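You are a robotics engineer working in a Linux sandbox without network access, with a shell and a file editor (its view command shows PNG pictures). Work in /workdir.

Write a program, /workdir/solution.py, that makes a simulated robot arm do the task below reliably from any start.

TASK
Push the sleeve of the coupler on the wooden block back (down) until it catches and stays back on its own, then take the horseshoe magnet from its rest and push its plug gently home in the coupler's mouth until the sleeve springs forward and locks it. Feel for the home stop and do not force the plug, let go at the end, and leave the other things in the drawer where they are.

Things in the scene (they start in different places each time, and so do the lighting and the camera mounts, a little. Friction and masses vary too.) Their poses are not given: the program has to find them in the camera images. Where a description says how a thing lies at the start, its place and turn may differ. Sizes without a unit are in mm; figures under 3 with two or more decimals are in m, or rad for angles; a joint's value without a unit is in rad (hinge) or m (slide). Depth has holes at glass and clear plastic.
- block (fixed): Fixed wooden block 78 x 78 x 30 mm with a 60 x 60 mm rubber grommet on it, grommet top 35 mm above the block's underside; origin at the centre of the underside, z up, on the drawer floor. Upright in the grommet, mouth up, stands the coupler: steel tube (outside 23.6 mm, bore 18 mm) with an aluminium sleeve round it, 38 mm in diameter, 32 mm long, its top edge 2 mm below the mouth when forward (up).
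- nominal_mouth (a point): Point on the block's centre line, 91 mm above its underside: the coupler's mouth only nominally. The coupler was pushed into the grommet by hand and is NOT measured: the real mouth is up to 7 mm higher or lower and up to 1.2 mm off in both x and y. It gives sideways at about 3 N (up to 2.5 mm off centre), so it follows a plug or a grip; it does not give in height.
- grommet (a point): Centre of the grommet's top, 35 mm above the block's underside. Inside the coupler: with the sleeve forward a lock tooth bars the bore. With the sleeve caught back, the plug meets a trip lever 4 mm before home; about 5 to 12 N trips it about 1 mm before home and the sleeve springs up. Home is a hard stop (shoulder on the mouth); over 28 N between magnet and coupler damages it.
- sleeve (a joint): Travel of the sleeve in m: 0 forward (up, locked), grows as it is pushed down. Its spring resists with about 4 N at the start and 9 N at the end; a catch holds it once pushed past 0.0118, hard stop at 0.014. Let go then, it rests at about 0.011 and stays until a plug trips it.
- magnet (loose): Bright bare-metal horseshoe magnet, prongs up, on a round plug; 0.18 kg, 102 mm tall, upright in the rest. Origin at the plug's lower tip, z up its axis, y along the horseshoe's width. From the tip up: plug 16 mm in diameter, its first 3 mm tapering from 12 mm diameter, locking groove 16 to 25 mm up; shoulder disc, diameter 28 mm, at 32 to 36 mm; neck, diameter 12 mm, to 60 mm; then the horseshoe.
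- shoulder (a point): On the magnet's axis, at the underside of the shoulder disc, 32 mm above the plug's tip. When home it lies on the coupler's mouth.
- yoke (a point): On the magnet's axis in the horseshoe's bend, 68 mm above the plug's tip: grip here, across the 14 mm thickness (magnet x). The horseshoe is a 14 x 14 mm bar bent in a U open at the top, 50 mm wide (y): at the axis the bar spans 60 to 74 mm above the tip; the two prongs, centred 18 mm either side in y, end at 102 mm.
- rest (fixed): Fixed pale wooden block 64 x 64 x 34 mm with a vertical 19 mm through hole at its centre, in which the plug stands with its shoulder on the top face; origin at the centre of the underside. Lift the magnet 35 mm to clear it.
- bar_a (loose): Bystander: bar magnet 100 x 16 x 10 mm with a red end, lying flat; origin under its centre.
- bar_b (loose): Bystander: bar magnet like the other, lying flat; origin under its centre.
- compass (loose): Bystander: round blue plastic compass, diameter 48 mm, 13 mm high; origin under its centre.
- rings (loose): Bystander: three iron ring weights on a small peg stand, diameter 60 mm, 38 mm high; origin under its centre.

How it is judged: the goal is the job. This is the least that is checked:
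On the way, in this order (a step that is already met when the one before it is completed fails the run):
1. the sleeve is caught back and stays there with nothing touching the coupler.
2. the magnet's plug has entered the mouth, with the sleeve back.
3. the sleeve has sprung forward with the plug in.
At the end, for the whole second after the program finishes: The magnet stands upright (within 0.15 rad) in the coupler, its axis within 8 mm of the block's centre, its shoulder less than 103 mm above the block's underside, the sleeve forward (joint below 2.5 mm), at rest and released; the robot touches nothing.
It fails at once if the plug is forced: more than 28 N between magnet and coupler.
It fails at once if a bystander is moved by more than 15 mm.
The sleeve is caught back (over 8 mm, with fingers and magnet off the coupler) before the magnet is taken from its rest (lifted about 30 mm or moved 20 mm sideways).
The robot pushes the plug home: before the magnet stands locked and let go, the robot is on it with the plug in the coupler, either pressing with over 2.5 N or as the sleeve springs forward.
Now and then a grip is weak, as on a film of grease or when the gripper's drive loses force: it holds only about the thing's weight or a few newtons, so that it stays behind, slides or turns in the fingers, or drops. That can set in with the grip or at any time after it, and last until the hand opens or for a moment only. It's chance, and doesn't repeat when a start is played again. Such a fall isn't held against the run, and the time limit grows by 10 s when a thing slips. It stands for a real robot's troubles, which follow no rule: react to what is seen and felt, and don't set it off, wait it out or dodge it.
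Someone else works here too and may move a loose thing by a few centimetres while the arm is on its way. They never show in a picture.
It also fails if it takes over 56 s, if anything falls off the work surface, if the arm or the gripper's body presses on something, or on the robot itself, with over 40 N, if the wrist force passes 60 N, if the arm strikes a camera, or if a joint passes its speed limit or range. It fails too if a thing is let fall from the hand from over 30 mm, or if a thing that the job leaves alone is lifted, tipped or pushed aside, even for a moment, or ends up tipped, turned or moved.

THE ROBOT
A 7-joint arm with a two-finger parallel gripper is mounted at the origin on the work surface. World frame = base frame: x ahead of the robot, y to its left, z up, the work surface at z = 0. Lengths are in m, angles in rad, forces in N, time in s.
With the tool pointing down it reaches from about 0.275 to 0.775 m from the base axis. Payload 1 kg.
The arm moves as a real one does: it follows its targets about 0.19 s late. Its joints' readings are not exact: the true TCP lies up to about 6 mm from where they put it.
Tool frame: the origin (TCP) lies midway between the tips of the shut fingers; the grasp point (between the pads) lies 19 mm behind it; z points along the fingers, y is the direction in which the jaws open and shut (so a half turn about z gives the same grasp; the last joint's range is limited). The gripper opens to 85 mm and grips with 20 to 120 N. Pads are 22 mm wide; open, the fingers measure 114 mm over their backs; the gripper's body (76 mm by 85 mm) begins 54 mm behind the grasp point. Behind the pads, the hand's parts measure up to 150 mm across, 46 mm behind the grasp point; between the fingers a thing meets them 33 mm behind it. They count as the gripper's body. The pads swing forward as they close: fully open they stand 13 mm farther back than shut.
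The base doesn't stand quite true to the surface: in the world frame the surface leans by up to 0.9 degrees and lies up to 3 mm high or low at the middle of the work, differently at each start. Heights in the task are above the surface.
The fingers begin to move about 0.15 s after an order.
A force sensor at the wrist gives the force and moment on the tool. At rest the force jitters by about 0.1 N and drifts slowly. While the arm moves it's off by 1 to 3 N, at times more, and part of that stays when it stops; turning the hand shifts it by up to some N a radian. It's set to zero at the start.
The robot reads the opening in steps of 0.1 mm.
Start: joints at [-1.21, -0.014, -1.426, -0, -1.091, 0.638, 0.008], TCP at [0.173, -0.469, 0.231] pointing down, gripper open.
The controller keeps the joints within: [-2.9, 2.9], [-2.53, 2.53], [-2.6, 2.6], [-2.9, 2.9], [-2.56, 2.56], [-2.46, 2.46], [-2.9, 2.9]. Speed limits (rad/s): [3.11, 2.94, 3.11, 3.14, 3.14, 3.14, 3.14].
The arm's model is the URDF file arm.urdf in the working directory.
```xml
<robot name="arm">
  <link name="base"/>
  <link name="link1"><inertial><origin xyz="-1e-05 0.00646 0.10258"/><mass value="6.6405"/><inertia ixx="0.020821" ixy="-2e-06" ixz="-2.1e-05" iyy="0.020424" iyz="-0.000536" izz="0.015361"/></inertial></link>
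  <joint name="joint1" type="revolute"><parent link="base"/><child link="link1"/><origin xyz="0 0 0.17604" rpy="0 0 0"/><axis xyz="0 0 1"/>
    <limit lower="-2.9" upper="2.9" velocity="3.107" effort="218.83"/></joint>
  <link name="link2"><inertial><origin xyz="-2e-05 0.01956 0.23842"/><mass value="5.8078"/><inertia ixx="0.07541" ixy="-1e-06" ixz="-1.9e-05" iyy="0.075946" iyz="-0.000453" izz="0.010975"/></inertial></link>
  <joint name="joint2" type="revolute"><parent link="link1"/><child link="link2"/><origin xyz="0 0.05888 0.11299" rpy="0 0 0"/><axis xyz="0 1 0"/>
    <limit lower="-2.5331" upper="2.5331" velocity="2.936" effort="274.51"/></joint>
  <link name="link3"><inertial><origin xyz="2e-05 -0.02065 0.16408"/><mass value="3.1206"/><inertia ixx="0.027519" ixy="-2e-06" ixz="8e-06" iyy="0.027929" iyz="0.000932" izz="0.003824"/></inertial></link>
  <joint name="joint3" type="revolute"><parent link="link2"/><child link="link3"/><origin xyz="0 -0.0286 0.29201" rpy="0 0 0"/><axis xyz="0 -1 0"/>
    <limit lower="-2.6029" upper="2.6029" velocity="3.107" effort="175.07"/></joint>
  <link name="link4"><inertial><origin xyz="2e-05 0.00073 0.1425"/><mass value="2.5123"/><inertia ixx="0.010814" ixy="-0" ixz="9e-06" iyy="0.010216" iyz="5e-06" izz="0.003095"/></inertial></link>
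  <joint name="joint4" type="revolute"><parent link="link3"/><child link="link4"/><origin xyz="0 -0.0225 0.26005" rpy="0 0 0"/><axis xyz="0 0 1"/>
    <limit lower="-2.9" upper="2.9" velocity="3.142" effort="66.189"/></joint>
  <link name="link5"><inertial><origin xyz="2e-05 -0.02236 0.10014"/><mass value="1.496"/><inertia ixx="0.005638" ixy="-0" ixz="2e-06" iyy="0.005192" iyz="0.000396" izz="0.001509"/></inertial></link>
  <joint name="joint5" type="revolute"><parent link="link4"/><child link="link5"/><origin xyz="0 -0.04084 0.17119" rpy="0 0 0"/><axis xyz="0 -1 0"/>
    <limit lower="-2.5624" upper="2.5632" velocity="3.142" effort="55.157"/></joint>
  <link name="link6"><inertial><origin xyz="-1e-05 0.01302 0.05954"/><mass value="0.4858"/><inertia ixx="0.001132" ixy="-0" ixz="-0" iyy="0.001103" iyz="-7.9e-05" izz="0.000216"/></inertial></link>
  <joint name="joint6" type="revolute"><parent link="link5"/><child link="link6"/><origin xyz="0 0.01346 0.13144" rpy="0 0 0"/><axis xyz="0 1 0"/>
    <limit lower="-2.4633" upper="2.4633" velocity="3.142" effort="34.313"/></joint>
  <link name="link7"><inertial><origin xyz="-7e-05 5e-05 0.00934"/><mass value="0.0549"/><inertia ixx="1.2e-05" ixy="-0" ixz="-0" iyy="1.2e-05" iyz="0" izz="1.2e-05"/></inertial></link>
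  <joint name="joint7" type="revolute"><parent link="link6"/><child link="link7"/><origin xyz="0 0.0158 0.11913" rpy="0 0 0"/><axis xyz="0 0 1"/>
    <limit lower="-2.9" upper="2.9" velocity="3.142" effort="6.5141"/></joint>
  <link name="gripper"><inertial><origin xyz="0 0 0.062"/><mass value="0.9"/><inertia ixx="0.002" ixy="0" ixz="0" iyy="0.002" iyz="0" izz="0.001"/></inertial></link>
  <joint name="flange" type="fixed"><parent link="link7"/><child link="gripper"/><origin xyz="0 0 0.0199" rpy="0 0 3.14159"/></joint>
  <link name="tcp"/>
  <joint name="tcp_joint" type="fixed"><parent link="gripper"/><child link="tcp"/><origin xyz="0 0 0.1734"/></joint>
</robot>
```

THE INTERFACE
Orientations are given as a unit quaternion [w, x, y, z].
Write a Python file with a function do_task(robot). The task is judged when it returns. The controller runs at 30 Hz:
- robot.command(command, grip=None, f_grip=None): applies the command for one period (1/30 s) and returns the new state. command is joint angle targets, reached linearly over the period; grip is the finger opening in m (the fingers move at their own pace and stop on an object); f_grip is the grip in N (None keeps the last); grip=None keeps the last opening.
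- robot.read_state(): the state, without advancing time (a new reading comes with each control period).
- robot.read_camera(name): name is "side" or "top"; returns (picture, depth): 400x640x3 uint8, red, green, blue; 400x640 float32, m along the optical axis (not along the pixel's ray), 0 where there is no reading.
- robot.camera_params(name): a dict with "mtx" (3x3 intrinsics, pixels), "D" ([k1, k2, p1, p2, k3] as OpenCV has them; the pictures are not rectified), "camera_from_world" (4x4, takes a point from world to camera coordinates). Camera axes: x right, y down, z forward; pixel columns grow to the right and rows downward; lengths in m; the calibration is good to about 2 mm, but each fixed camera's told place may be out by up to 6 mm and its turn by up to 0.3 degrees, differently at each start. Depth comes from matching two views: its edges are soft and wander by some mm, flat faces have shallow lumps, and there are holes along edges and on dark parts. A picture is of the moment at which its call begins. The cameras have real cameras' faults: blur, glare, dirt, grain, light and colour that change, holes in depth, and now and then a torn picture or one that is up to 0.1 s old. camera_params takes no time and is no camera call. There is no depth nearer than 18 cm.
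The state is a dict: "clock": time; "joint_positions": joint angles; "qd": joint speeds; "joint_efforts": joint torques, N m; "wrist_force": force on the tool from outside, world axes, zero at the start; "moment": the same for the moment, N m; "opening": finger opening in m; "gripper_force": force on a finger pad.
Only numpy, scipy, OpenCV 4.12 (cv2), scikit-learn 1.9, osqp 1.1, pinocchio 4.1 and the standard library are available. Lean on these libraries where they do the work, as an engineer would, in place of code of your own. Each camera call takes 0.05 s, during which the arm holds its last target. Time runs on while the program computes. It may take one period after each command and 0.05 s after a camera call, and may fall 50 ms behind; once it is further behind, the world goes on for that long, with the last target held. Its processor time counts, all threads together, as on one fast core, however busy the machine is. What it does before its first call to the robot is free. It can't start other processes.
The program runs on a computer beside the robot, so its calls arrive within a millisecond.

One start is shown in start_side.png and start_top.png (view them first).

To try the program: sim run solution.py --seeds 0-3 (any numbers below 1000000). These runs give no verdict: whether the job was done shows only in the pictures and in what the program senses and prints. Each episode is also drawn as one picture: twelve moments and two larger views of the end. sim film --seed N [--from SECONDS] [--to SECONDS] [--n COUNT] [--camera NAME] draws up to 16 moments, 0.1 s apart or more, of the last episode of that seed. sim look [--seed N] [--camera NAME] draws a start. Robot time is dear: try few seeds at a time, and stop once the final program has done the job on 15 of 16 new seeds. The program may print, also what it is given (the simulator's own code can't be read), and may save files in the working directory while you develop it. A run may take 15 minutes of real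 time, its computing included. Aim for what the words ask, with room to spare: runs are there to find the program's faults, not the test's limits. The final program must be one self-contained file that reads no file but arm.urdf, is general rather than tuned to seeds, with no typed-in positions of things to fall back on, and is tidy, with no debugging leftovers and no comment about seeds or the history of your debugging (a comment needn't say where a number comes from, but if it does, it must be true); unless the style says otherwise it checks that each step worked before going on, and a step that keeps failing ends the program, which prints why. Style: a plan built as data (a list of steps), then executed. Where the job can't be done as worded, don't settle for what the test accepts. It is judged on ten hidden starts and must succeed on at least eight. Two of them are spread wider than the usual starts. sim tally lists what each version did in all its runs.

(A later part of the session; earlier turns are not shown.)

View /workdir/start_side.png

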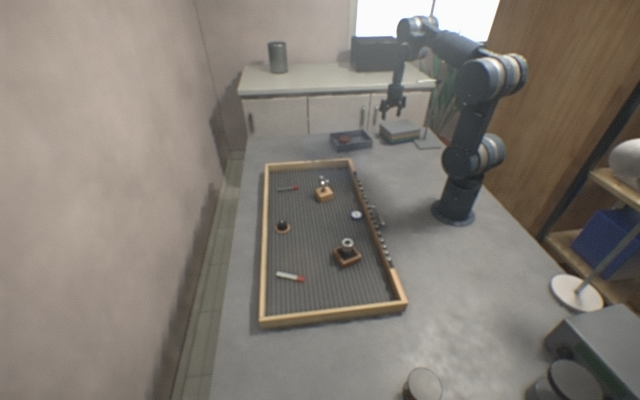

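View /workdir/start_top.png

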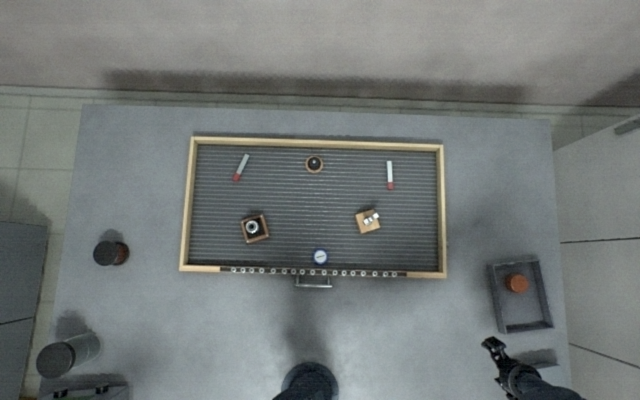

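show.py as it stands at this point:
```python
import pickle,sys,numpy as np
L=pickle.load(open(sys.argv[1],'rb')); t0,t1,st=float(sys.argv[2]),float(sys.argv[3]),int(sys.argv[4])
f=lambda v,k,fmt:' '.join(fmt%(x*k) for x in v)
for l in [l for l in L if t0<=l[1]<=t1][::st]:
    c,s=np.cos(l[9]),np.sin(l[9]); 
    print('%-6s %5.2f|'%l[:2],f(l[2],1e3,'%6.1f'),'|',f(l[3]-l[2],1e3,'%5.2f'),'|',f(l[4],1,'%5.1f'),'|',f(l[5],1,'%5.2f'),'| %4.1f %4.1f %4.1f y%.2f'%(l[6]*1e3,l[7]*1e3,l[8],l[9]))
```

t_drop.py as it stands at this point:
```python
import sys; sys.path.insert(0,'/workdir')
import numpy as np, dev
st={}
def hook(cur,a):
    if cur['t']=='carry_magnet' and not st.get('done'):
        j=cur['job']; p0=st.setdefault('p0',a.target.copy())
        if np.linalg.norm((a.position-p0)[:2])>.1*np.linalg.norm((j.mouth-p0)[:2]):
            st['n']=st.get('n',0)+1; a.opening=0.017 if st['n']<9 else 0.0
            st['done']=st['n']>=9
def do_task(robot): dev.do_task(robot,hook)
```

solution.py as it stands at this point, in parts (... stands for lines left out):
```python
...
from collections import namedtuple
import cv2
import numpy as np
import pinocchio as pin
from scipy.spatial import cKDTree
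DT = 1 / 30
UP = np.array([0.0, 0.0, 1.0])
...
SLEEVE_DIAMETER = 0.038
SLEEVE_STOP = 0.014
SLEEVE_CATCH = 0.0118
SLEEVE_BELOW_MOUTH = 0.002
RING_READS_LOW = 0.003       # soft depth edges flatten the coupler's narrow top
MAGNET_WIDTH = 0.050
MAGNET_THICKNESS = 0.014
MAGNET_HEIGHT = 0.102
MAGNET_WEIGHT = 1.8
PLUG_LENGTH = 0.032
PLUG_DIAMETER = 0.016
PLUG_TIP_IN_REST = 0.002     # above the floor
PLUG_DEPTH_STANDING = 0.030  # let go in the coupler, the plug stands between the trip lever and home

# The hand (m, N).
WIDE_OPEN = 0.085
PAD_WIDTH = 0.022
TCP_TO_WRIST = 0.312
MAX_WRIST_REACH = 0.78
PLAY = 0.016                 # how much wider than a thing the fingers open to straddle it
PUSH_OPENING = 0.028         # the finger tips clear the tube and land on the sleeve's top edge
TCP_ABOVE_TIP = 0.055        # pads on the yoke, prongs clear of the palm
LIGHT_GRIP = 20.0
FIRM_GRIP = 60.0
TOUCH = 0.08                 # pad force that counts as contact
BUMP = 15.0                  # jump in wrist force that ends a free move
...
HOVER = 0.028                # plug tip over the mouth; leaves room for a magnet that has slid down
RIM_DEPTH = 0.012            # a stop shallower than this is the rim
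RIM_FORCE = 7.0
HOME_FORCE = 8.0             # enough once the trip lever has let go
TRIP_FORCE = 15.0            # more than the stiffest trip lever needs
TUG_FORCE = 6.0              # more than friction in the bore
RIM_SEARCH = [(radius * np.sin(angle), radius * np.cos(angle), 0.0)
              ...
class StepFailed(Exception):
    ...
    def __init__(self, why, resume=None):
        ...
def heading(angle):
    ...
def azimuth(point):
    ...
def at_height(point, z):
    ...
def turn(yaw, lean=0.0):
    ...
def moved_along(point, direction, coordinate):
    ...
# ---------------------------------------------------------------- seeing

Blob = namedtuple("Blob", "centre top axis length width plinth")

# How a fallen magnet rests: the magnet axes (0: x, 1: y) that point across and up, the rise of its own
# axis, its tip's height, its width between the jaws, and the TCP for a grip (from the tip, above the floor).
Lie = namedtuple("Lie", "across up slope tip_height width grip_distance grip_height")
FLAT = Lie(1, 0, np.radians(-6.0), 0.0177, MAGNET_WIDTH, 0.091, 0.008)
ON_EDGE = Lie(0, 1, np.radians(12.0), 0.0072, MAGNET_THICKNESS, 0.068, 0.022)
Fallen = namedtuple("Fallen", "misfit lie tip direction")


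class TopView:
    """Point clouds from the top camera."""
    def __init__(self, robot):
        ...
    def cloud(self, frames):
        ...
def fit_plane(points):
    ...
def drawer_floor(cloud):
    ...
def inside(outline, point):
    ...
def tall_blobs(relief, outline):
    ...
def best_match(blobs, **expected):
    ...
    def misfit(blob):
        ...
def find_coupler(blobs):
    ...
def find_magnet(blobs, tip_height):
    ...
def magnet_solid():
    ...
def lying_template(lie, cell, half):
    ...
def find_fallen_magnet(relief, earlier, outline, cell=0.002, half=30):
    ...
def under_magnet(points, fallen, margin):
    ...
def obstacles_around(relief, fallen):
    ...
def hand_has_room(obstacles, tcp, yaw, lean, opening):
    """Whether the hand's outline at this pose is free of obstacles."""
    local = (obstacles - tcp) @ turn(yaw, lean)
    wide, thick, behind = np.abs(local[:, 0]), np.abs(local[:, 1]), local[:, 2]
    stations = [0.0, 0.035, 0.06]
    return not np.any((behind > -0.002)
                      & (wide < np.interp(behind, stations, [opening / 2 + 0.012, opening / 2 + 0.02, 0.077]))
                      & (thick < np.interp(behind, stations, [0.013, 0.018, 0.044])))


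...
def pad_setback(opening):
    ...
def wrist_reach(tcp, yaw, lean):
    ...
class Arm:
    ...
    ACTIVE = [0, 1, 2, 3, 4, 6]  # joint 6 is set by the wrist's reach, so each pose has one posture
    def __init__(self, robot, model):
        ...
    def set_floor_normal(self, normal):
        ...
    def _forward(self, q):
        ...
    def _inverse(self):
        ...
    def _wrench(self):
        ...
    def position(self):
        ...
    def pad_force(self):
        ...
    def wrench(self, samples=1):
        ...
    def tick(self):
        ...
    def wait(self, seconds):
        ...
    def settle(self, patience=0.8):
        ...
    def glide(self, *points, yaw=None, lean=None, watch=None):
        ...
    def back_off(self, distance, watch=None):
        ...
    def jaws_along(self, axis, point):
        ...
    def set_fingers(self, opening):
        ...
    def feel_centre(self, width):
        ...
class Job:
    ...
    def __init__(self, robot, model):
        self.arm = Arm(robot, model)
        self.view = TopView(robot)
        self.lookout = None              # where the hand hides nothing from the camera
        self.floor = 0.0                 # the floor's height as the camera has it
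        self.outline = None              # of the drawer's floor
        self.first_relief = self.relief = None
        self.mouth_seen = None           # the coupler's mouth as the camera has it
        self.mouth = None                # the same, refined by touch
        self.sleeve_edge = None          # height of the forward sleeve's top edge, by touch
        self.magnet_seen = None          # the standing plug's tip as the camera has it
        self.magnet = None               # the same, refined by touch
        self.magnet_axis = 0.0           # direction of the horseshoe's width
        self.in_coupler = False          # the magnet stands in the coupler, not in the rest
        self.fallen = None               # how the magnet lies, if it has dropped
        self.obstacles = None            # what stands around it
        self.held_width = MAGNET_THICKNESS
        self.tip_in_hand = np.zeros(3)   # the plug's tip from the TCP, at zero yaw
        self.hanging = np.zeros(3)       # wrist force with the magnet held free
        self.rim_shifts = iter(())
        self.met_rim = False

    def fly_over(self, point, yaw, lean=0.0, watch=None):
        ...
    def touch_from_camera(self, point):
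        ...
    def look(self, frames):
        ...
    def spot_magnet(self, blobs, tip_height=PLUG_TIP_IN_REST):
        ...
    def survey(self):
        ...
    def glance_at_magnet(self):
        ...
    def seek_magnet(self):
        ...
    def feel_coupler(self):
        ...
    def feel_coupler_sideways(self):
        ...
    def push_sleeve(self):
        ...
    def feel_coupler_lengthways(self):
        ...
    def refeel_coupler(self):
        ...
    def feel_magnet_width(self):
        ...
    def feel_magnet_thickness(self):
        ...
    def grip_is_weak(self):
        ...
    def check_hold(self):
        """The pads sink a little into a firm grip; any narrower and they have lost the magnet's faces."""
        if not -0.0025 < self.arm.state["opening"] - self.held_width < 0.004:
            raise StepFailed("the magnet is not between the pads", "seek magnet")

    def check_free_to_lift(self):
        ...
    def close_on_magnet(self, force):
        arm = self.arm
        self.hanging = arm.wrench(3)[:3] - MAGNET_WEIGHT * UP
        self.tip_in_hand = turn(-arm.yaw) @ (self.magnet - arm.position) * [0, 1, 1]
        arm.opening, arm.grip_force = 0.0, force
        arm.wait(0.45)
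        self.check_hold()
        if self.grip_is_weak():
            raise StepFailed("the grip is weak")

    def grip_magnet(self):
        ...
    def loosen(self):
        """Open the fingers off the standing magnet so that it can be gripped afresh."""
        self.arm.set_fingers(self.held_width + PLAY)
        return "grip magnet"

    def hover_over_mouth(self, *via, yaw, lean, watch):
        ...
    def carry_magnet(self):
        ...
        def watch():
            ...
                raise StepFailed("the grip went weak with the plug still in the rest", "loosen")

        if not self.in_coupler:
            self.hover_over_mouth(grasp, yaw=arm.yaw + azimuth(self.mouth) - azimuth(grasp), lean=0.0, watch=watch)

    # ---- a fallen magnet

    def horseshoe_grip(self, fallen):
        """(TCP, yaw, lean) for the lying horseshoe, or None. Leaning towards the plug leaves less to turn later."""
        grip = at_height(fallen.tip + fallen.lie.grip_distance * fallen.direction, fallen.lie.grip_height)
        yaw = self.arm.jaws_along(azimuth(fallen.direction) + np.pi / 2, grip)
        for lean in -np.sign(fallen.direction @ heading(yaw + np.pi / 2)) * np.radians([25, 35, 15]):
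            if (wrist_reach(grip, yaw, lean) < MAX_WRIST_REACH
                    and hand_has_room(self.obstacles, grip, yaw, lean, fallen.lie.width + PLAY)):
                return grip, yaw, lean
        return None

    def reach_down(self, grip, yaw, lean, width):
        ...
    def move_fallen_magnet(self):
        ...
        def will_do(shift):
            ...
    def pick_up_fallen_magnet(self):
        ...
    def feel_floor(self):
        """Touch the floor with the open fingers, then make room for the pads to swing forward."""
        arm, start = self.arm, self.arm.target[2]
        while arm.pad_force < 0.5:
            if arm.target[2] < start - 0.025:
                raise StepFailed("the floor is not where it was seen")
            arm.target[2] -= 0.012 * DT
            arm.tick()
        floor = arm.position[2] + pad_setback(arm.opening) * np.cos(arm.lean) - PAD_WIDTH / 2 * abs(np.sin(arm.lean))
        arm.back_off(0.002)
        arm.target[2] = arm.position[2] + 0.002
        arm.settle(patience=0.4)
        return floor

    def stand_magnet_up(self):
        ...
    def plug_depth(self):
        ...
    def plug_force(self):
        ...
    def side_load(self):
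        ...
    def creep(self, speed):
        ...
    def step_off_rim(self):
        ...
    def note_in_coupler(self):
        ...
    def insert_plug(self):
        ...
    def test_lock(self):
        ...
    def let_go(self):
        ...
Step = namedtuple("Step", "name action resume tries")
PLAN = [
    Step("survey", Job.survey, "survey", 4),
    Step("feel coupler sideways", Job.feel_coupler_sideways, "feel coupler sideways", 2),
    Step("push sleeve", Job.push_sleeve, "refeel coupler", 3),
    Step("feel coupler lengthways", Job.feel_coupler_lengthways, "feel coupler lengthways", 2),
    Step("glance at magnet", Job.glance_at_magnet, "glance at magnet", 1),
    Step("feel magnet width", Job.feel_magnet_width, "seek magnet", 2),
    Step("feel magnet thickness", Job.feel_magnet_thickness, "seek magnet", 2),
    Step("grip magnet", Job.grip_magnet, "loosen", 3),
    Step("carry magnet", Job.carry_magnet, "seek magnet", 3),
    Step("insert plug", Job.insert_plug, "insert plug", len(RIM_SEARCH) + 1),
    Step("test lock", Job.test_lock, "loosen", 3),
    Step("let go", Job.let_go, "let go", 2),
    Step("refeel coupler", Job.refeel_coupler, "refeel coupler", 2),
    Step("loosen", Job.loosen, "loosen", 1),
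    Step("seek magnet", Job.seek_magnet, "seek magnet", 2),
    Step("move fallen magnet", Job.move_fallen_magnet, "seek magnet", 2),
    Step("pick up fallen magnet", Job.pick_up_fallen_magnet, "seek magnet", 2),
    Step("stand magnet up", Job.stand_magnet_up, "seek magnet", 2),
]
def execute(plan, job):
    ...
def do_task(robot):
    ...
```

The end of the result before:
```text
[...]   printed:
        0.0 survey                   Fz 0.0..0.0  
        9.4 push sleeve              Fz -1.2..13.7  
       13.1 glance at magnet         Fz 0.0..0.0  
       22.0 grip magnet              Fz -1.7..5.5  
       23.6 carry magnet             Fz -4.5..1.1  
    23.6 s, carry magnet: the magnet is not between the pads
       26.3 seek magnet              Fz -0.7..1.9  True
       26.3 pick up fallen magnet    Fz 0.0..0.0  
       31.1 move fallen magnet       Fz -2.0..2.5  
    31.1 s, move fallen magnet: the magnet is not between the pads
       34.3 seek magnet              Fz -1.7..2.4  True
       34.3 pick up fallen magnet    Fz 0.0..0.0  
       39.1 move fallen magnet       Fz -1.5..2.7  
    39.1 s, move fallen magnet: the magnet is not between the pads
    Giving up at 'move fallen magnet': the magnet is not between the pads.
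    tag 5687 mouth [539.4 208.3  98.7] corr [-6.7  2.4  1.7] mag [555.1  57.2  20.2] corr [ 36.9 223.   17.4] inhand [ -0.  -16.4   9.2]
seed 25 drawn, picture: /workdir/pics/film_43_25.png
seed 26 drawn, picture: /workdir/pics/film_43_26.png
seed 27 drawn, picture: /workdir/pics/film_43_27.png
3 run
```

```bash
cd /workdir; python3 show.py data/log_8445.pkl 29.5 30.2 2;python3 show.py data/log_5650.pkl 31.4 31.9 2
```

```text
move_f 29.52|  541.7 -183.3   18.3 |  1.79  0.41  2.51 |  -0.3  -0.4   0.5 |  0.00 -0.01 -0.00 | 32.0 32.1  0.0 y-2.90
move_f 29.59|  541.7 -183.3   18.3 |  1.63  0.17  2.12 |  -0.4  -0.1   0.5 | -0.00 -0.01 -0.00 | 32.0 32.1  0.0 y-2.90
move_f 29.66|  541.7 -183.3   18.3 |  1.24  0.03  1.61 |  -0.4   0.1   0.5 | -0.01 -0.02  0.00 | 32.0 32.1  0.0 y-2.90
move_f 29.73|  541.7 -183.3   18.3 |  0.84 -0.05  1.09 |  -0.3  -0.2   0.5 |  0.00 -0.00  0.01 |  0.0 32.1  0.0 y-2.90
move_f 29.79|  541.7 -183.3   18.3 |  0.55 -0.08  0.71 |  -0.4  -0.4   0.7 |  0.00 -0.00  0.00 |  0.0 32.1  0.0 y-2.90
move_f 29.86|  541.7 -183.3   18.3 |  0.37 -0.09  0.45 |  -0.3  -0.3   0.5 |  0.01 -0.00  0.00 |  0.0 26.0  0.0 y-2.90
move_f 29.93|  541.7 -183.3   18.3 |  0.21 -0.09  0.31 |   1.2   0.1   1.0 |  0.01 -0.10 -0.04 |  0.0 16.2  3.0 y-2.90
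move_f 29.99|  541.7 -183.3   18.3 |  0.26 -0.07  0.34 |  -1.2  -0.3   3.5 | -0.08  0.12 -0.00 |  0.0 13.4 58.5 y-2.90
move_f 30.06|  541.7 -183.3   18.3 |  0.28 -0.07  0.36 |  -0.8  -0.2   3.9 | -0.04  0.09 -0.01 |  0.0 13.4 58.5 y-2.90
move_f 30.12|  541.7 -183.3   18.3 |  0.28 -0.07  0.35 |  -0.8  -0.2   3.7 | -0.03  0.08 -0.01 |  0.0 13.4 58.5 y-2.90
seek_m 30.19|  541.7 -183.3   18.7 |  0.28 -0.08  0.00 |  -0.8  -0.2   3.8 | -0.04  0.09 -0.01 | 36.0 13.4 58.5 y-2.90
move_f 31.42|  458.2  -24.1   11.8 |  0.48  0.20  0.70 |  -0.2   0.1  -0.0 |  0.02  0.01 -0.01 |  0.0 32.1  0.0 y-0.45
move_f 31.48|  458.2  -24.1   11.8 |  0.30  0.20  0.46 |   0.1   0.4  -0.3 |  0.01  0.01  0.00 |  0.0 30.6  0.0 y-0.45
move_f 31.55|  458.2  -24.1   11.8 |  0.20  0.21  0.32 |  -0.1   0.1  -0.3 |  0.01  0.00  0.00 |  0.0 21.2  0.0 y-0.45
move_f 31.62|  458.2  -24.1   11.8 |  0.26  0.20  0.30 |   1.0  -1.4   2.6 | -0.20 -0.17  0.04 |  0.0 13.3 59.2 y-0.45
move_f 31.68|  458.2  -24.1   11.8 |  0.34  0.20  0.30 |   0.1  -0.1   2.5 | -0.07 -0.01  0.00 |  0.0 13.3 58.8 y-0.45
move_f 31.75|  458.2  -24.1   11.8 |  0.34  0.20  0.30 |  -0.1  -0.3   2.5 | -0.08  0.00 -0.00 |  0.0 13.3 58.8 y-0.45
seek_m 31.82|  458.2  -24.1   12.1 |  0.34  0.20 -0.01 |  -0.1  -0.3   2.7 | -0.07  0.00  0.01 | 36.0 13.3 58.8 y-0.45
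seek_m 31.88|  458.2  -24.1   12.1 |  0.35  0.20 -0.00 |  -0.1  -0.3   2.6 | -0.06 -0.01  0.00 | 36.0 13.3 58.8 y-0.45
```

```bash
cd /workdir; python3 - <<'E'
s=open('/workdir/solution.py').read()
def rep(a,b):
    global s
    assert s.count(a)==1,a
    s=s.replace(a,b)
rep('''        """The pads sink a little into a firm grip; any narrower and they have lost the magnet's faces."""
        if not -0.0025 < self.arm.state["opening"] - self.held_width < 0.004:
''','''        """The fingers stand at the magnet's width and have not closed any further since they gripped."""
        opening = self.arm.state["opening"]
        if abs(opening - self.held_width) > 0.004 or opening < self.gripped_at - 0.0012:
''')
rep('''        arm.wait(0.45)
''','''        arm.wait(0.45)
        self.gripped_at = arm.state["opening"]
''')
rep('''        self.held_width = MAGNET_THICKNESS
''','''        self.held_width = self.gripped_at = MAGNET_THICKNESS
''')
open('/workdir/solution.py','w').write(s)
E
sim run t_drop.py --seeds 25-27 | grep -v "feel " | cut -c1-170
```

```text
seed 25: ran (45.28 s, 0.47 s of it while the program computed)
  peaks (forces smoothed over 0.04 s; joint_speed as a share of its limit): {'wrist_N': 23.67, 'joint_speed': 0.61}
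  printed:
        0.0 survey                   Fz 0.0..0.0  
        8.8 push sleeve              Fz -0.7..13.7  
       13.1 glance at magnet         Fz 0.0..0.0  
       22.3 grip magnet              Fz 0.0..12.4  
       23.8 carry magnet             Fz -4.2..11.8  
    23.8 s, carry magnet: the magnet is not between the pads
       26.0 seek magnet              Fz -1.2..1.6  True
       26.0 pick up fallen magnet    Fz 0.0..0.0  
       31.8 move fallen magnet       Fz -2.8..7.8  
       35.8 pick up fallen magnet    Fz -1.1..24.1  
    35.8 s, pick up fallen magnet: the magnet is not between the pads
       38.7 seek magnet              Fz -1.4..24.5  True
       44.0 pick up fallen magnet    Fz -1.2..13.2  
    44.0 s, pick up fallen magnet: the magnet is not between the pads
    Giving up at 'pick up fallen magnet': the magnet is not between the pads.
    tag 8445 mouth [ 515.1 -316.5  106.9] corr [1.9 3.4 4.2] mag [ 594.4 -160.9   39. ] corr [  99.7 -174.9   29.9] inhand [  0.  -91.2  12. ]
seed 26: stopped at 56.00 s: out of time (56.0 s, 0.26 s of it while the program computed)
  peaks (forces smoothed over 0.04 s; joint_speed as a share of its limit): {'wrist_N': 25.84, 'joint_speed': 0.61}
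  printed:
        0.0 survey                   Fz 0.0..0.0  
        9.3 push sleeve              Fz -1.3..14.2  
       13.3 glance at magnet         Fz 0.0..0.0  
       22.9 grip magnet              Fz -0.9..5.4  
       24.4 carry magnet             Fz -5.1..1.3  
    24.4 s, carry magnet: the magnet is not between the pads
       27.2 seek magnet              Fz -1.7..1.3  True
       27.2 pick up fallen magnet    Fz 0.0..0.0  
       33.6 move fallen magnet       Fz -4.2..5.6  
       38.9 pick up fallen magnet    Fz -2.1..29.7  
       42.9 stand magnet up          Fz -4.0..25.8  
       46.1 insert plug              Fz -1.9..9.4 depth -12.3 Fxy 2.9 
    46.1 s, insert plug: the plug met the rim
       47.9 insert plug              Fz -1.9..7.1 depth -9.2 Fxy 1.8 
    47.9 s, insert plug: the plug met the rim
       49.8 insert plug              Fz -1.8..13.1 depth -9.8 Fxy 2.9 
    49.8 s, insert plug: the plug met the rim
       54.3 insert plug              Fz -1.5..7.3 depth 26.4 Fxy 3.4 
       55.7 test lock                Fz -12.5..8.4 depth 25.9 Fxy 3.6 
       56.0 let go                   Fz 0.2..5.5  
    tag 5650 mouth [ 465.5 -157.4   95.7] corr [3.4 1.  0.5] mag [ 470.4 -156.4   65.7] corr [ -28.9 -346.2   59.4] inhand [  0.    4.  -91.1]
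seed 27: ran (53.06 s, 0.24 s of it while the program computed)
  peaks (forces smoothed over 0.04 s; joint_speed as a share of its limit): {'wrist_N': 21.29, 'joint_speed': 0.73}
  printed:
        0.0 survey                   Fz 0.0..0.0  
        9.4 push sleeve              Fz -1.2..13.7  
       13.1 glance at magnet         Fz 0.0..0.0  
       22.0 grip magnet              Fz -1.7..5.5  
       23.6 carry magnet             Fz -4.5..1.1  
    23.6 s, carry magnet: the magnet is not between the pads
       26.3 seek magnet              Fz -0.7..1.9  True
       26.3 pick up fallen magnet    Fz 0.0..0.0  
       32.8 move fallen magnet       Fz -2.6..3.4  
       38.0 pick up fallen magnet    Fz -1.9..21.6  
       42.2 stand magnet up          Fz -3.0..21.2  
       48.5 insert plug              Fz -0.5..9.1 depth 31.1 Fxy 1.2 
       49.9 test lock                Fz -15.7..10.2 depth 30.6 Fxy 4.1 
       51.8 let go                   Fz 0.3..7.3  
    The magnet is locked in the coupler after 51.8 s.
    tag 5687 mouth [539.4 208.3  98.7] corr [-6.7  2.4  1.7] mag [539.2 208.1  68.7] corr [ 21.1 373.9  65.9] inhand [  0.   -5.  -92.1]
seed 25 drawn, picture: /workdir/pics/film_46_25.png
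seed 26 drawn, picture: /workdir/pics/film_46_26.png
seed 27 drawn, picture: /workdir/pics/film_46_27.png
3 run
```

```bash
cd /workdir; python3 show.py data/log_8445.pkl 31.3 35.9 4; python3 show.py data/log_8445.pkl 42.4 44 3;  python3 show.py data/log_5650.pkl 37.4 39 3
```

```text
move_f 31.31|  581.7 -183.3   23.2 |  3.77 -2.85 22.99 |   0.2  -0.3  -1.0 |  0.06 -0.05  0.01 |  0.0 13.3 58.4 y-2.90
move_f 31.44|  581.7 -183.3   21.3 |  0.66 -0.97  8.70 |  -0.9  -0.1  -1.9 |  0.09  0.03 -0.01 |  0.0 13.3 58.4 y-2.90
move_f 31.57|  581.7 -183.3   21.3 | -0.91  0.06  1.18 |  -0.4   0.4  -2.1 |  0.10  0.03 -0.01 | 32.0 13.3 58.4 y-2.90
move_f 31.71|  581.7 -183.3   21.3 |  0.34 -0.05  1.02 |  -0.2   0.3  -1.5 |  0.10 -0.07  0.02 | 32.0 14.8 20.7 y-2.90
move_f 31.84|  581.7 -183.3   21.3 |  0.79 -0.10  1.16 |  -0.7   0.0  -0.1 |  0.00 -0.02 -0.01 | 32.0 31.8  0.0 y-2.90
pick_u 31.98|  581.7 -183.3   24.5 |  0.81 -0.08 -1.99 |  -0.7  -0.0  -0.3 | -0.01 -0.02 -0.01 | 66.0 32.1  0.0 y-2.90
pick_u 32.11|  581.7 -183.3   40.7 |  0.05  0.19 -18.44 |  -0.1  -0.3   0.1 | -0.01 -0.08 -0.00 | 66.0 47.7  0.0 y-2.90
pick_u 32.24|  581.7 -183.3   70.2 | -6.10  2.06 -43.00 |  -0.7   0.2  -1.0 | -0.00  0.02 -0.00 | 66.0 65.6  0.0 y-2.90
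pick_u 32.38|  581.7 -183.3  104.2 | -3.90  1.34 -50.40 |  -0.3  -0.6  -0.3 | -0.02 -0.03  0.00 | 66.0 66.0  0.0 y-2.90
pick_u 32.51|  581.8 -183.7  131.8 | -2.04  1.05 -44.75 |  -0.4   0.2   1.5 | -0.00 -0.02  0.00 | 66.0 66.0  0.0 y-2.90
pick_u 32.64|  583.7 -191.4  145.3 | -2.42  8.26 -28.16 |  -0.9  -0.4   0.9 |  0.02 -0.00  0.00 | 66.0 66.0  0.0 y-2.90
pick_u 32.77|  588.5 -210.5  147.1 | -4.23 24.88 -6.83 |   0.5   0.5   1.6 |  0.03 -0.05 -0.01 | 66.0 66.0  0.0 y-2.90
pick_u 32.91|  594.3 -233.9  147.1 | -7.79 34.76  1.85 |  -0.7   0.3   1.0 | -0.04 -0.02 -0.00 | 66.0 66.0  0.0 y-2.90
pick_u 33.04|  598.5 -250.8  147.1 | -6.79 29.91  2.12 |  -0.2  -0.4  -0.2 | -0.18 -0.07 -0.01 | 66.0 66.0  0.0 y-2.90
pick_u 33.17|  599.8 -256.1  147.1 | -2.97 14.56  0.35 |   0.2  -0.8   0.0 | -0.30 -0.08 -0.01 | 66.0 66.0  0.0 y-2.90
pick_u 33.31|  599.9 -256.1  145.7 | -0.87  4.22 -0.09 |  -0.3  -0.8   0.1 | -0.32 -0.09  0.00 | 66.0 66.0  0.0 y-2.90
pick_u 33.44|  599.9 -256.1  133.2 | -0.26  2.61 12.22 |  -0.6  -0.0   0.5 | -0.27 -0.08  0.00 | 66.0 66.0  0.0 y-2.90
pick_u 33.58|  599.9 -256.1  106.4 |  3.06  0.22 35.24 |   0.1  -0.1   2.0 | -0.25 -0.08 -0.01 | 66.0 66.0  0.0 y-2.90
pick_u 33.71|  599.9 -256.1   72.2 |  2.96 -0.33 47.22 |  -0.4   0.1   1.0 | -0.26 -0.07  0.01 | 66.0 66.0  0.0 y-2.90
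pick_u 33.84|  599.9 -256.1   41.5 |  1.76 -0.62 45.71 |  -0.3   0.4   0.8 | -0.28 -0.07 -0.00 | 66.0 66.0  0.0 y-2.90
pick_u 33.98|  599.9 -256.1   23.5 |  0.71 -0.85 32.06 |   0.0   0.9   0.3 | -0.31 -0.07 -0.00 | 66.0 66.0  0.0 y-2.90
pick_u 34.11|  599.9 -256.1   19.3 | -0.03 -0.21 13.54 |  -0.9   0.6  -0.4 | -0.31 -0.08 -0.01 | 66.0 66.0  0.0 y-2.90
pick_u 34.24|  599.9 -256.1   19.3 |  0.12  0.05  3.82 |  -0.1   0.9   1.3 | -0.15 -0.01 -0.04 | 66.0 66.0  0.5 y-2.90
pick_u 34.38|  599.9 -256.1   19.3 |  0.51  0.11  2.75 |  -2.0   2.2   3.8 |  0.18  0.31 -0.06 | 66.0 66.0  1.4 y-2.90
pick_u 34.51|  599.9 -256.1   19.3 |  0.55  0.10  2.21 |  -1.5   2.5   6.1 |  0.39  0.37 -0.12 | 66.0 66.0  2.2 y-2.90
pick_u 34.64|  599.9 -256.1   26.3 |  0.54  0.20 -5.19 |  -0.7   3.0   6.6 |  0.44  0.32 -0.16 | 66.0 66.0  2.4 y-2.90
pick_u 34.77|  599.9 -256.1   29.0 | -0.20  0.76 -7.93 |   1.6   1.6   2.8 |  0.02 -0.25 -0.19 | 66.0 66.0  1.2 y-2.90
pick_u 34.91|  599.9 -256.1   31.7 | -2.67  2.04 -10.00 |  -0.4   0.0   0.1 | -0.29 -0.07  0.00 | 66.0 66.0  0.0 y-2.90
pick_u 35.04|  599.9 -256.1   25.5 | -2.34  2.00  0.74 |  -0.4   0.3   0.4 | -0.26 -0.07  0.01 | 66.0 66.0  0.0 y-2.90
pick_u 35.17|  599.9 -256.1   25.5 | -1.29  1.32  2.43 |  -0.4   0.3   0.4 | -0.27 -0.07  0.00 | 66.0 66.0  0.0 y-2.90
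pick_u 35.31|  599.9 -256.1   25.5 |  0.06  0.35  2.43 |  -0.5   0.1  -0.1 | -0.27 -0.08 -0.00 | 66.0 66.0  0.0 y-2.90
pick_u 35.44|  599.9 -256.1   25.5 |  0.62 -0.05  2.42 |  -0.1   0.2   0.0 | -0.28 -0.06 -0.00 |  0.0 66.0  0.0 y-2.90
pick_u 35.58|  599.9 -256.1   25.5 |  0.87 -0.23  2.41 |  -0.1   0.3   0.1 | -0.28 -0.07 -0.00 |  0.0 60.1  0.0 y-2.90
pick_u 35.71|  599.9 -256.1   25.5 |  0.99 -0.31  2.54 |  -1.4  -0.9   9.5 |  0.15  0.38  0.11 |  0.0 40.4  4.3 y-2.90
pick_u 35.84|  599.9 -256.1   25.5 |  1.01 -0.35  2.73 |  -3.8  -2.0  24.1 |  1.05  1.23  0.31 |  0.0 20.3 11.1 y-2.90
pick_u 42.41|  616.4 -249.2   19.3 |  0.89 -0.40  1.70 |  -0.1   0.4   0.2 | -0.28 -0.06  0.00 | 66.0 66.0  0.0 y-2.90
pick_u 42.51|  616.4 -249.2   18.1 |  0.51 -0.22  2.12 |  -0.3  -0.2   0.5 | -0.27 -0.07 -0.00 | 66.0 66.0  0.0 y-2.90
pick_u 42.61|  616.4 -249.2   23.4 |  0.53 -0.25 -3.82 |  -0.4  -0.1   4.8 |  0.03 -0.14  0.00 | 66.0 66.0  2.0 y-2.90
pick_u 42.71|  616.4 -249.2   25.4 |  0.48 -0.22 -5.92 |   0.0  -0.3   6.2 |  0.10 -0.22 -0.03 | 66.0 66.0  2.6 y-2.90
pick_u 42.81|  616.4 -249.2   27.4 | -0.07  0.19 -7.92 |   1.1  -0.6   6.9 |  0.14 -0.41 -0.11 | 66.0 66.0  3.0 y-2.90
pick_u 42.91|  616.4 -249.2   29.4 | -1.19  1.01 -9.85 |   0.6  -0.6   7.4 |  0.16 -0.45 -0.12 | 66.0 66.0  3.2 y-2.90
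pick_u 43.01|  616.4 -249.2   31.4 | -2.27  1.80 -11.10 |  -0.2   0.0   0.8 | -0.27 -0.12 -0.02 | 66.0 66.0  0.1 y-2.90
pick_u 43.11|  616.4 -249.2   33.4 | -3.14  2.52 -10.95 |  -0.7   0.5   0.0 | -0.29 -0.07  0.00 | 66.0 66.0  0.0 y-2.90
pick_u 43.21|  616.4 -249.2   24.4 | -2.00  1.69  1.97 |  -0.1   0.3   0.6 | -0.27 -0.09 -0.01 | 66.0 66.0  0.0 y-2.90
pick_u 43.31|  616.4 -249.2   24.4 | -1.25  1.20  2.51 |  -0.6   0.4   0.5 | -0.27 -0.08 -0.00 | 66.0 66.0  0.0 y-2.90
pick_u 43.41|  616.4 -249.2   24.4 | -0.05  0.32  2.59 |  -0.1   0.2   0.2 | -0.28 -0.08  0.00 | 66.0 66.0  0.0 y-2.90
pick_u 43.51|  616.4 -249.2   24.4 |  0.47 -0.05  2.63 |  -0.2   0.3  -0.1 | -0.27 -0.08 -0.01 | 66.0 66.0  0.0 y-2.90
pick_u 43.61|  616.4 -249.2   24.4 |  0.72 -0.23  2.64 |  -0.2  -0.0   0.3 | -0.28 -0.07  0.00 |  0.0 66.0  0.0 y-2.90
pick_u 43.71|  616.4 -249.2   24.4 |  0.84 -0.31  2.65 |  -0.0   0.1   0.2 | -0.28 -0.07  0.00 |  0.0 60.1  0.0 y-2.90
pick_u 43.81|  616.4 -249.2   24.4 |  0.87 -0.34  2.49 |   0.7  -0.0   1.4 | -0.20 -0.17 -0.04 |  0.0 45.3  0.7 y-2.90
pick_u 43.91|  616.4 -249.2   24.4 |  0.88 -0.36  2.28 |  -0.9  -0.1   3.9 | -0.09  0.18  0.08 |  0.0 30.3  1.9 y-2.90
pick_u 37.41|  482.8  -75.0    0.0 |  0.05 -0.02  2.14 |  -0.2   0.3  -0.7 | -0.14  0.08 -0.01 | 66.0 66.0  0.0 y-0.38
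pick_u 37.51|  482.8  -75.0   -1.2 |  0.05 -0.02  2.14 |  -0.6   0.4  -0.2 | -0.14  0.07 -0.02 | 66.0 66.0  0.0 y-0.38
pick_u 37.61|  482.8  -75.0    3.9 |  0.15 -0.00 -3.86 |  -3.9  -0.3  12.2 |  0.32  0.91  0.18 | 66.0 66.0  6.2 y-0.38
pick_u 37.71|  482.8  -75.0    5.9 |  0.18  0.01 -5.93 |  -5.3  -0.7  15.4 |  0.41  1.20  0.24 | 66.0 66.0  7.7 y-0.38
pick_u 37.81|  482.8  -75.0    7.9 | -0.11  0.18 -7.90 |   2.5  -4.8  12.4 | -0.45 -0.24 -0.07 | 66.0 66.0  6.3 y-0.38
pick_u 37.91|  482.8  -75.0    9.9 | -1.71  1.21 -9.52 |  -0.1   0.2  -0.2 | -0.15  0.04 -0.02 | 66.0 66.0  0.1 y-0.38
pick_u 38.01|  482.8  -75.0   11.9 | -3.63  2.52 -10.11 |  -0.2   0.7  -0.9 | -0.13  0.09  0.00 | 66.0 66.0  0.0 y-0.38
pick_u 38.11|  482.8  -75.0    5.1 | -1.76  2.20  1.13 |  -1.0   0.8  -0.0 | -0.13  0.08  0.00 | 66.0 66.0  0.0 y-0.38
pick_u 38.21|  482.8  -75.0    5.1 | -0.31  1.65  2.72 |  -0.6   0.3  -0.4 | -0.13  0.09  0.01 | 66.0 66.0  0.0 y-0.38
pick_u 38.31|  482.8  -75.0    5.1 |  1.55  0.64  3.08 |  -0.7   0.4  -0.0 | -0.15  0.07 -0.02 | 66.0 66.0  0.0 y-0.38
pick_u 38.41|  482.8  -75.0    5.1 |  2.26  0.14  3.24 |  -0.1   0.8  -0.2 | -0.14  0.08 -0.00 | 66.0 66.0  0.0 y-0.38
pick_u 38.51|  482.8  -75.0    5.1 |  2.46 -0.31  3.26 |  -0.3   0.7  -0.1 | -0.15  0.08 -0.00 |  0.0 66.0  0.0 y-0.38
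pick_u 38.61|  482.8  -75.0    5.1 |  2.44 -0.42  3.04 |  -0.2   0.6  -0.5 | -0.14  0.07 -0.01 |  0.0 64.7  0.0 y-0.38
pick_u 38.71|  482.8  -75.0    5.1 |  1.92 -0.30  2.28 |  -1.8   0.9   1.2 | -0.12  0.06  0.03 |  0.0 50.4  1.5 y-0.38
pick_u 38.81|  482.8  -75.0    5.1 |  2.30 -0.45  2.52 |  -1.2   3.4  25.6 |  1.48 -0.33  0.08 |  0.0 48.2 59.9 y-0.38
pick_u 38.91|  482.8  -75.0    5.1 |  2.29 -0.44  2.51 |  -1.1   3.5  25.5 |  1.47 -0.32  0.08 |  0.0 48.2 59.8 y-0.38
```

```bash
cd /workdir; cat > off5.py <<'E'
import pickle,sys,numpy as np,cv2,solution as S
I=pickle.load(open('data/cl_8445.pkl','rb')); fr,fl=I[2][2]; r0=I[0][1]@fr-fl*S.UP; R=[]
o=cv2.convexHull(S.drawer_floor(I[0][1].astype(float))[:,:2].astype(np.float32))
for k in (2,3):
    r1=I[k][1]@fr-fl*S.UP; fa=S.find_fallen_magnet(r1,r0,o); print(fa.misfit,fa.tip,fa.direction)
    P=r1.reshape(-1,3)-S.at_height(fa.tip,0); u=P@fa.direction; v=P@np.cross(S.UP,fa.direction); k=(u>-.03)&(u<.16)&(abs(v)<.08)
    im=np.zeros((480,570,3),np.uint8); col=cv2.applyColorMap(np.clip(P[k,2]/.03*255,0,255).astype(np.uint8)[:,None],cv2.COLORMAP_TURBO)[:,0]
    for a,b,cc in zip(u[k],v[k],col): cv2.circle(im,(int(a*3000+90),int(b*3000+240)),5,cc.tolist(),-1)
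    cv2.rectangle(im,(90,165),(396,315),(255,255,255)); R.append(im)
cv2.imwrite('pics/fit.png',np.hstack(R))
E
python3 off5.py; sim film --seed 25 --from 30 --to 45 --n 12 --camera top
```

View /workdir/pics/fit.png

```text
0.059178095 [ 0.53592336 -0.17126778  0.0177    ] [ 0.2419219  -0.97029573  0.        ]
0.055508476 [ 0.5924812  -0.16432163  0.0177    ] [ 0.2419219  -0.97029573  0.        ]
picture: /workdir/pics/part_0_25.png
```

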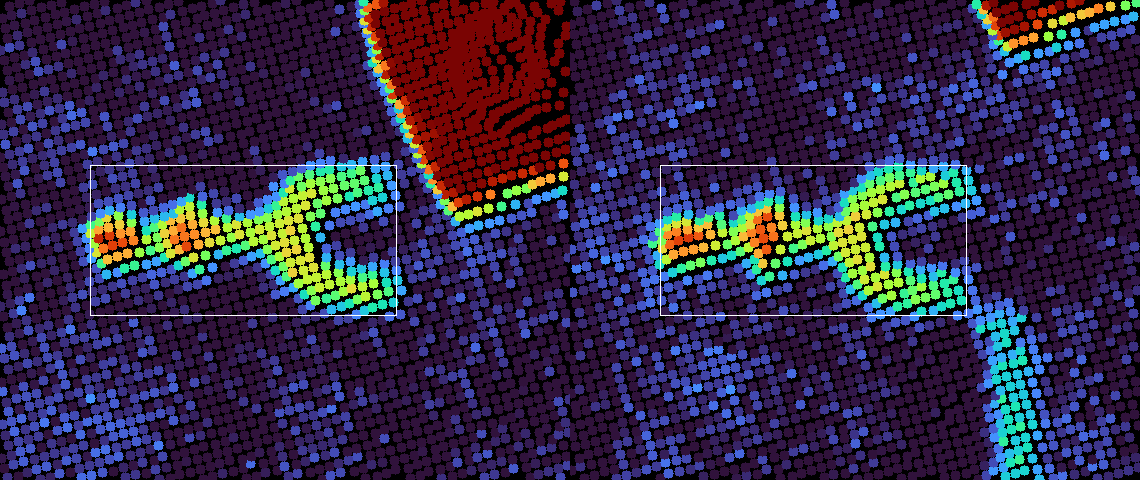

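```bash
cd /workdir; python3 - <<'E'
s=open('/workdir/solution.py').read()
def rep(a,b):
    global s
    assert s.count(a)==1,a
    s=s.replace(a,b)
rep('''    stations = [0.0, 0.035, 0.06]
    return not np.any((behind > -0.002)
''','''    stations = [0.0, 0.035, 0.06]
    return not np.any((behind > -0.015)
''')
rep("[0.013, 0.018, 0.044]","[0.016, 0.02, 0.044]")
rep('''    def horseshoe_grip(self, fallen):
        """(TCP, yaw, lean) for the lying horseshoe, or None. Leaning towards the plug leaves less to turn later."""
''','''    def horseshoe_grip(self, fallen):
        """(TCP, yaw, lean) for the lying horseshoe, or None. Leaning towards the plug leaves less to turn later."""
''')
rep('''PLAY = 0.016 ''','''PLAY = 0.028 ''')
rep("self.arm.set_fingers(self.held_width + PLAY)","self.arm.set_fingers(self.held_width + 0.016)")
rep('''        arm.back_off(0.002)
        arm.target[2] = arm.position[2] + 0.002
''','''        arm.back_off(0.003)
        if floor > self.touch_from_camera(self.floor * UP)[2] + 0.007:
            raise StepFailed("a finger came down on something")
        arm.target[2] = arm.position[2] + 0.002
''')
rep("MAGNET_WIDTH, 0.091, 0.008)","MAGNET_WIDTH, 0.091, 0.006)")
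rep("arm.wait(0.45)","arm.wait(0.5)")
open('/workdir/solution.py','w').write(s)
E
sim run t_drop.py --seeds 22,24,25 | grep -v "feel " | cut -c1-170
```

```text
seed 22: ran (51.48 s, 0.26 s of it while the program computed)
  peaks (forces smoothed over 0.04 s; joint_speed as a share of its limit): {'wrist_N': 21.05, 'joint_speed': 0.73}
  printed:
        0.0 survey                   Fz 0.0..0.0  
       10.1 push sleeve              Fz -0.8..12.7  
       14.4 glance at magnet         Fz 0.0..0.0  
       23.6 grip magnet              Fz -1.3..3.5  
       25.1 carry magnet             Fz -4.5..1.9  
    25.1 s, carry magnet: the magnet is not between the pads
       27.8 seek magnet              Fz -1.1..2.0  True
       35.1 pick up fallen magnet    Fz -1.9..33.3  
       39.2 stand magnet up          Fz -4.0..20.3  
       42.6 insert plug              Fz -1.5..9.0 depth -10.7 Fxy 1.8 
    42.6 s, insert plug: the plug met the rim
       47.0 insert plug              Fz -1.8..7.4 depth 26.8 Fxy 3.1 
       48.7 test lock                Fz -14.5..8.2 depth 26.2 Fxy 3.2 
       50.2 let go                   Fz -0.7..2.7  
    The magnet is locked in the coupler after 50.2 s.
    tag 15198 mouth [548.9 257.   93.9] corr [-2.8  5.1 -9.7] mag [546.7 261.5  63.9] corr [  8.  418.4  48.2] inhand [  0.   -5.3 -91.7]
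seed 24: ran (54.54 s, 0.49 s of it while the program computed)
  peaks (forces smoothed over 0.04 s; joint_speed as a share of its limit): {'wrist_N': 16.1, 'joint_speed': 0.61}
  printed:
        0.0 survey                   Fz 0.0..0.0  
        8.9 push sleeve              Fz -1.6..13.5  
       13.2 glance at magnet         Fz 0.0..0.0  
       22.0 grip magnet              Fz -0.5..12.1  
       23.5 carry magnet             Fz -5.8..11.6  
    23.5 s, carry magnet: the magnet is not between the pads
       26.1 seek magnet              Fz -2.0..1.5  True
       26.1 pick up fallen magnet    Fz 0.0..0.0  
       32.4 move fallen magnet       Fz -3.8..4.4  
       37.8 pick up fallen magnet    Fz -1.7..30.0  
       42.2 stand magnet up          Fz -3.8..16.4  
       45.7 insert plug              Fz -3.9..6.7 depth -7.8 Fxy 1.2 
    45.7 s, insert plug: the plug met the rim
       50.0 insert plug              Fz -3.9..5.4 depth 28.9 Fxy 1.6 
       51.7 test lock                Fz -15.0..6.9 depth 28.4 Fxy 3.5 
       53.2 let go                   Fz -2.5..1.1  
    The magnet is locked in the coupler after 53.2 s.
    tag 7249 mouth [491.4  94.6  84.4] corr [ 0.9 -6.7  2.8] mag [490.4  99.5  54.4] corr [ 24.8 327.7  53.5] inhand [  0.   -5.4 -92. ]
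seed 25: ran (63.35 s, 0.27 s of it while the program computed)
  peaks (forces smoothed over 0.04 s; joint_speed as a share of its limit): {'wrist_N': 25.03, 'joint_speed': 0.61}
  printed:
        0.0 survey                   Fz 0.0..0.0  
        8.8 push sleeve              Fz -0.7..13.7  
       13.1 glance at magnet         Fz 0.0..0.0  
       22.3 grip magnet              Fz 0.0..12.4  
       23.8 carry magnet             Fz -4.5..11.8  
    23.8 s, carry magnet: the magnet is not between the pads
       26.1 seek magnet              Fz -1.2..1.8  True
       26.1 pick up fallen magnet    Fz 0.0..0.0  
       32.1 move fallen magnet       Fz -2.7..6.7  
       37.4 pick up fallen magnet    Fz -1.3..35.1  
       41.5 stand magnet up          Fz -3.6..25.5  
       44.5 insert plug              Fz -2.1..9.5 depth -12.2 Fxy 2.6 
    44.5 s, insert plug: the plug met the rim
       46.4 insert plug              Fz -2.1..7.8 depth -13.7 Fxy 1.8 
    46.4 s, insert plug: the plug met the rim
       48.3 insert plug              Fz -2.5..7.7 depth -12.2 Fxy 2.3 
    48.3 s, insert plug: the plug met the rim
       50.2 insert plug              Fz -2.0..15.8 depth -12.4 Fxy 2.2 
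    50.2 s, insert plug: the plug met the rim
       52.1 insert plug              Fz -1.9..7.2 depth -11.5 Fxy 1.4 
    52.1 s, insert plug: the plug met the rim
       54.0 insert plug              Fz -2.2..17.4 depth -11.8 Fxy 2.3 
    54.0 s, insert plug: the plug met the rim
       59.0 insert plug              Fz -1.9..13.8 depth 24.6 Fxy 3.6 
       60.5 test lock                Fz -16.0..14.9 depth 24.1 Fxy 3.5 
       62.0 let go                   Fz -0.9..5.9  
    The magnet is locked in the coupler after 62.0 s.
    tag 8445 mouth [ 515.1 -316.5  106.9] corr [1.9 3.4 4.2] mag [ 517.8 -320.9   76.9] corr [  23.1 -334.9   67.8] inhand [  0.   -5.5 -91.5]
seed 22 drawn, picture: /workdir/pics/film_49_22.png
seed 24 drawn, picture: /workdir/pics/film_49_24.png
seed 25 drawn, picture: /workdir/pics/film_49_25.png
3 run
```

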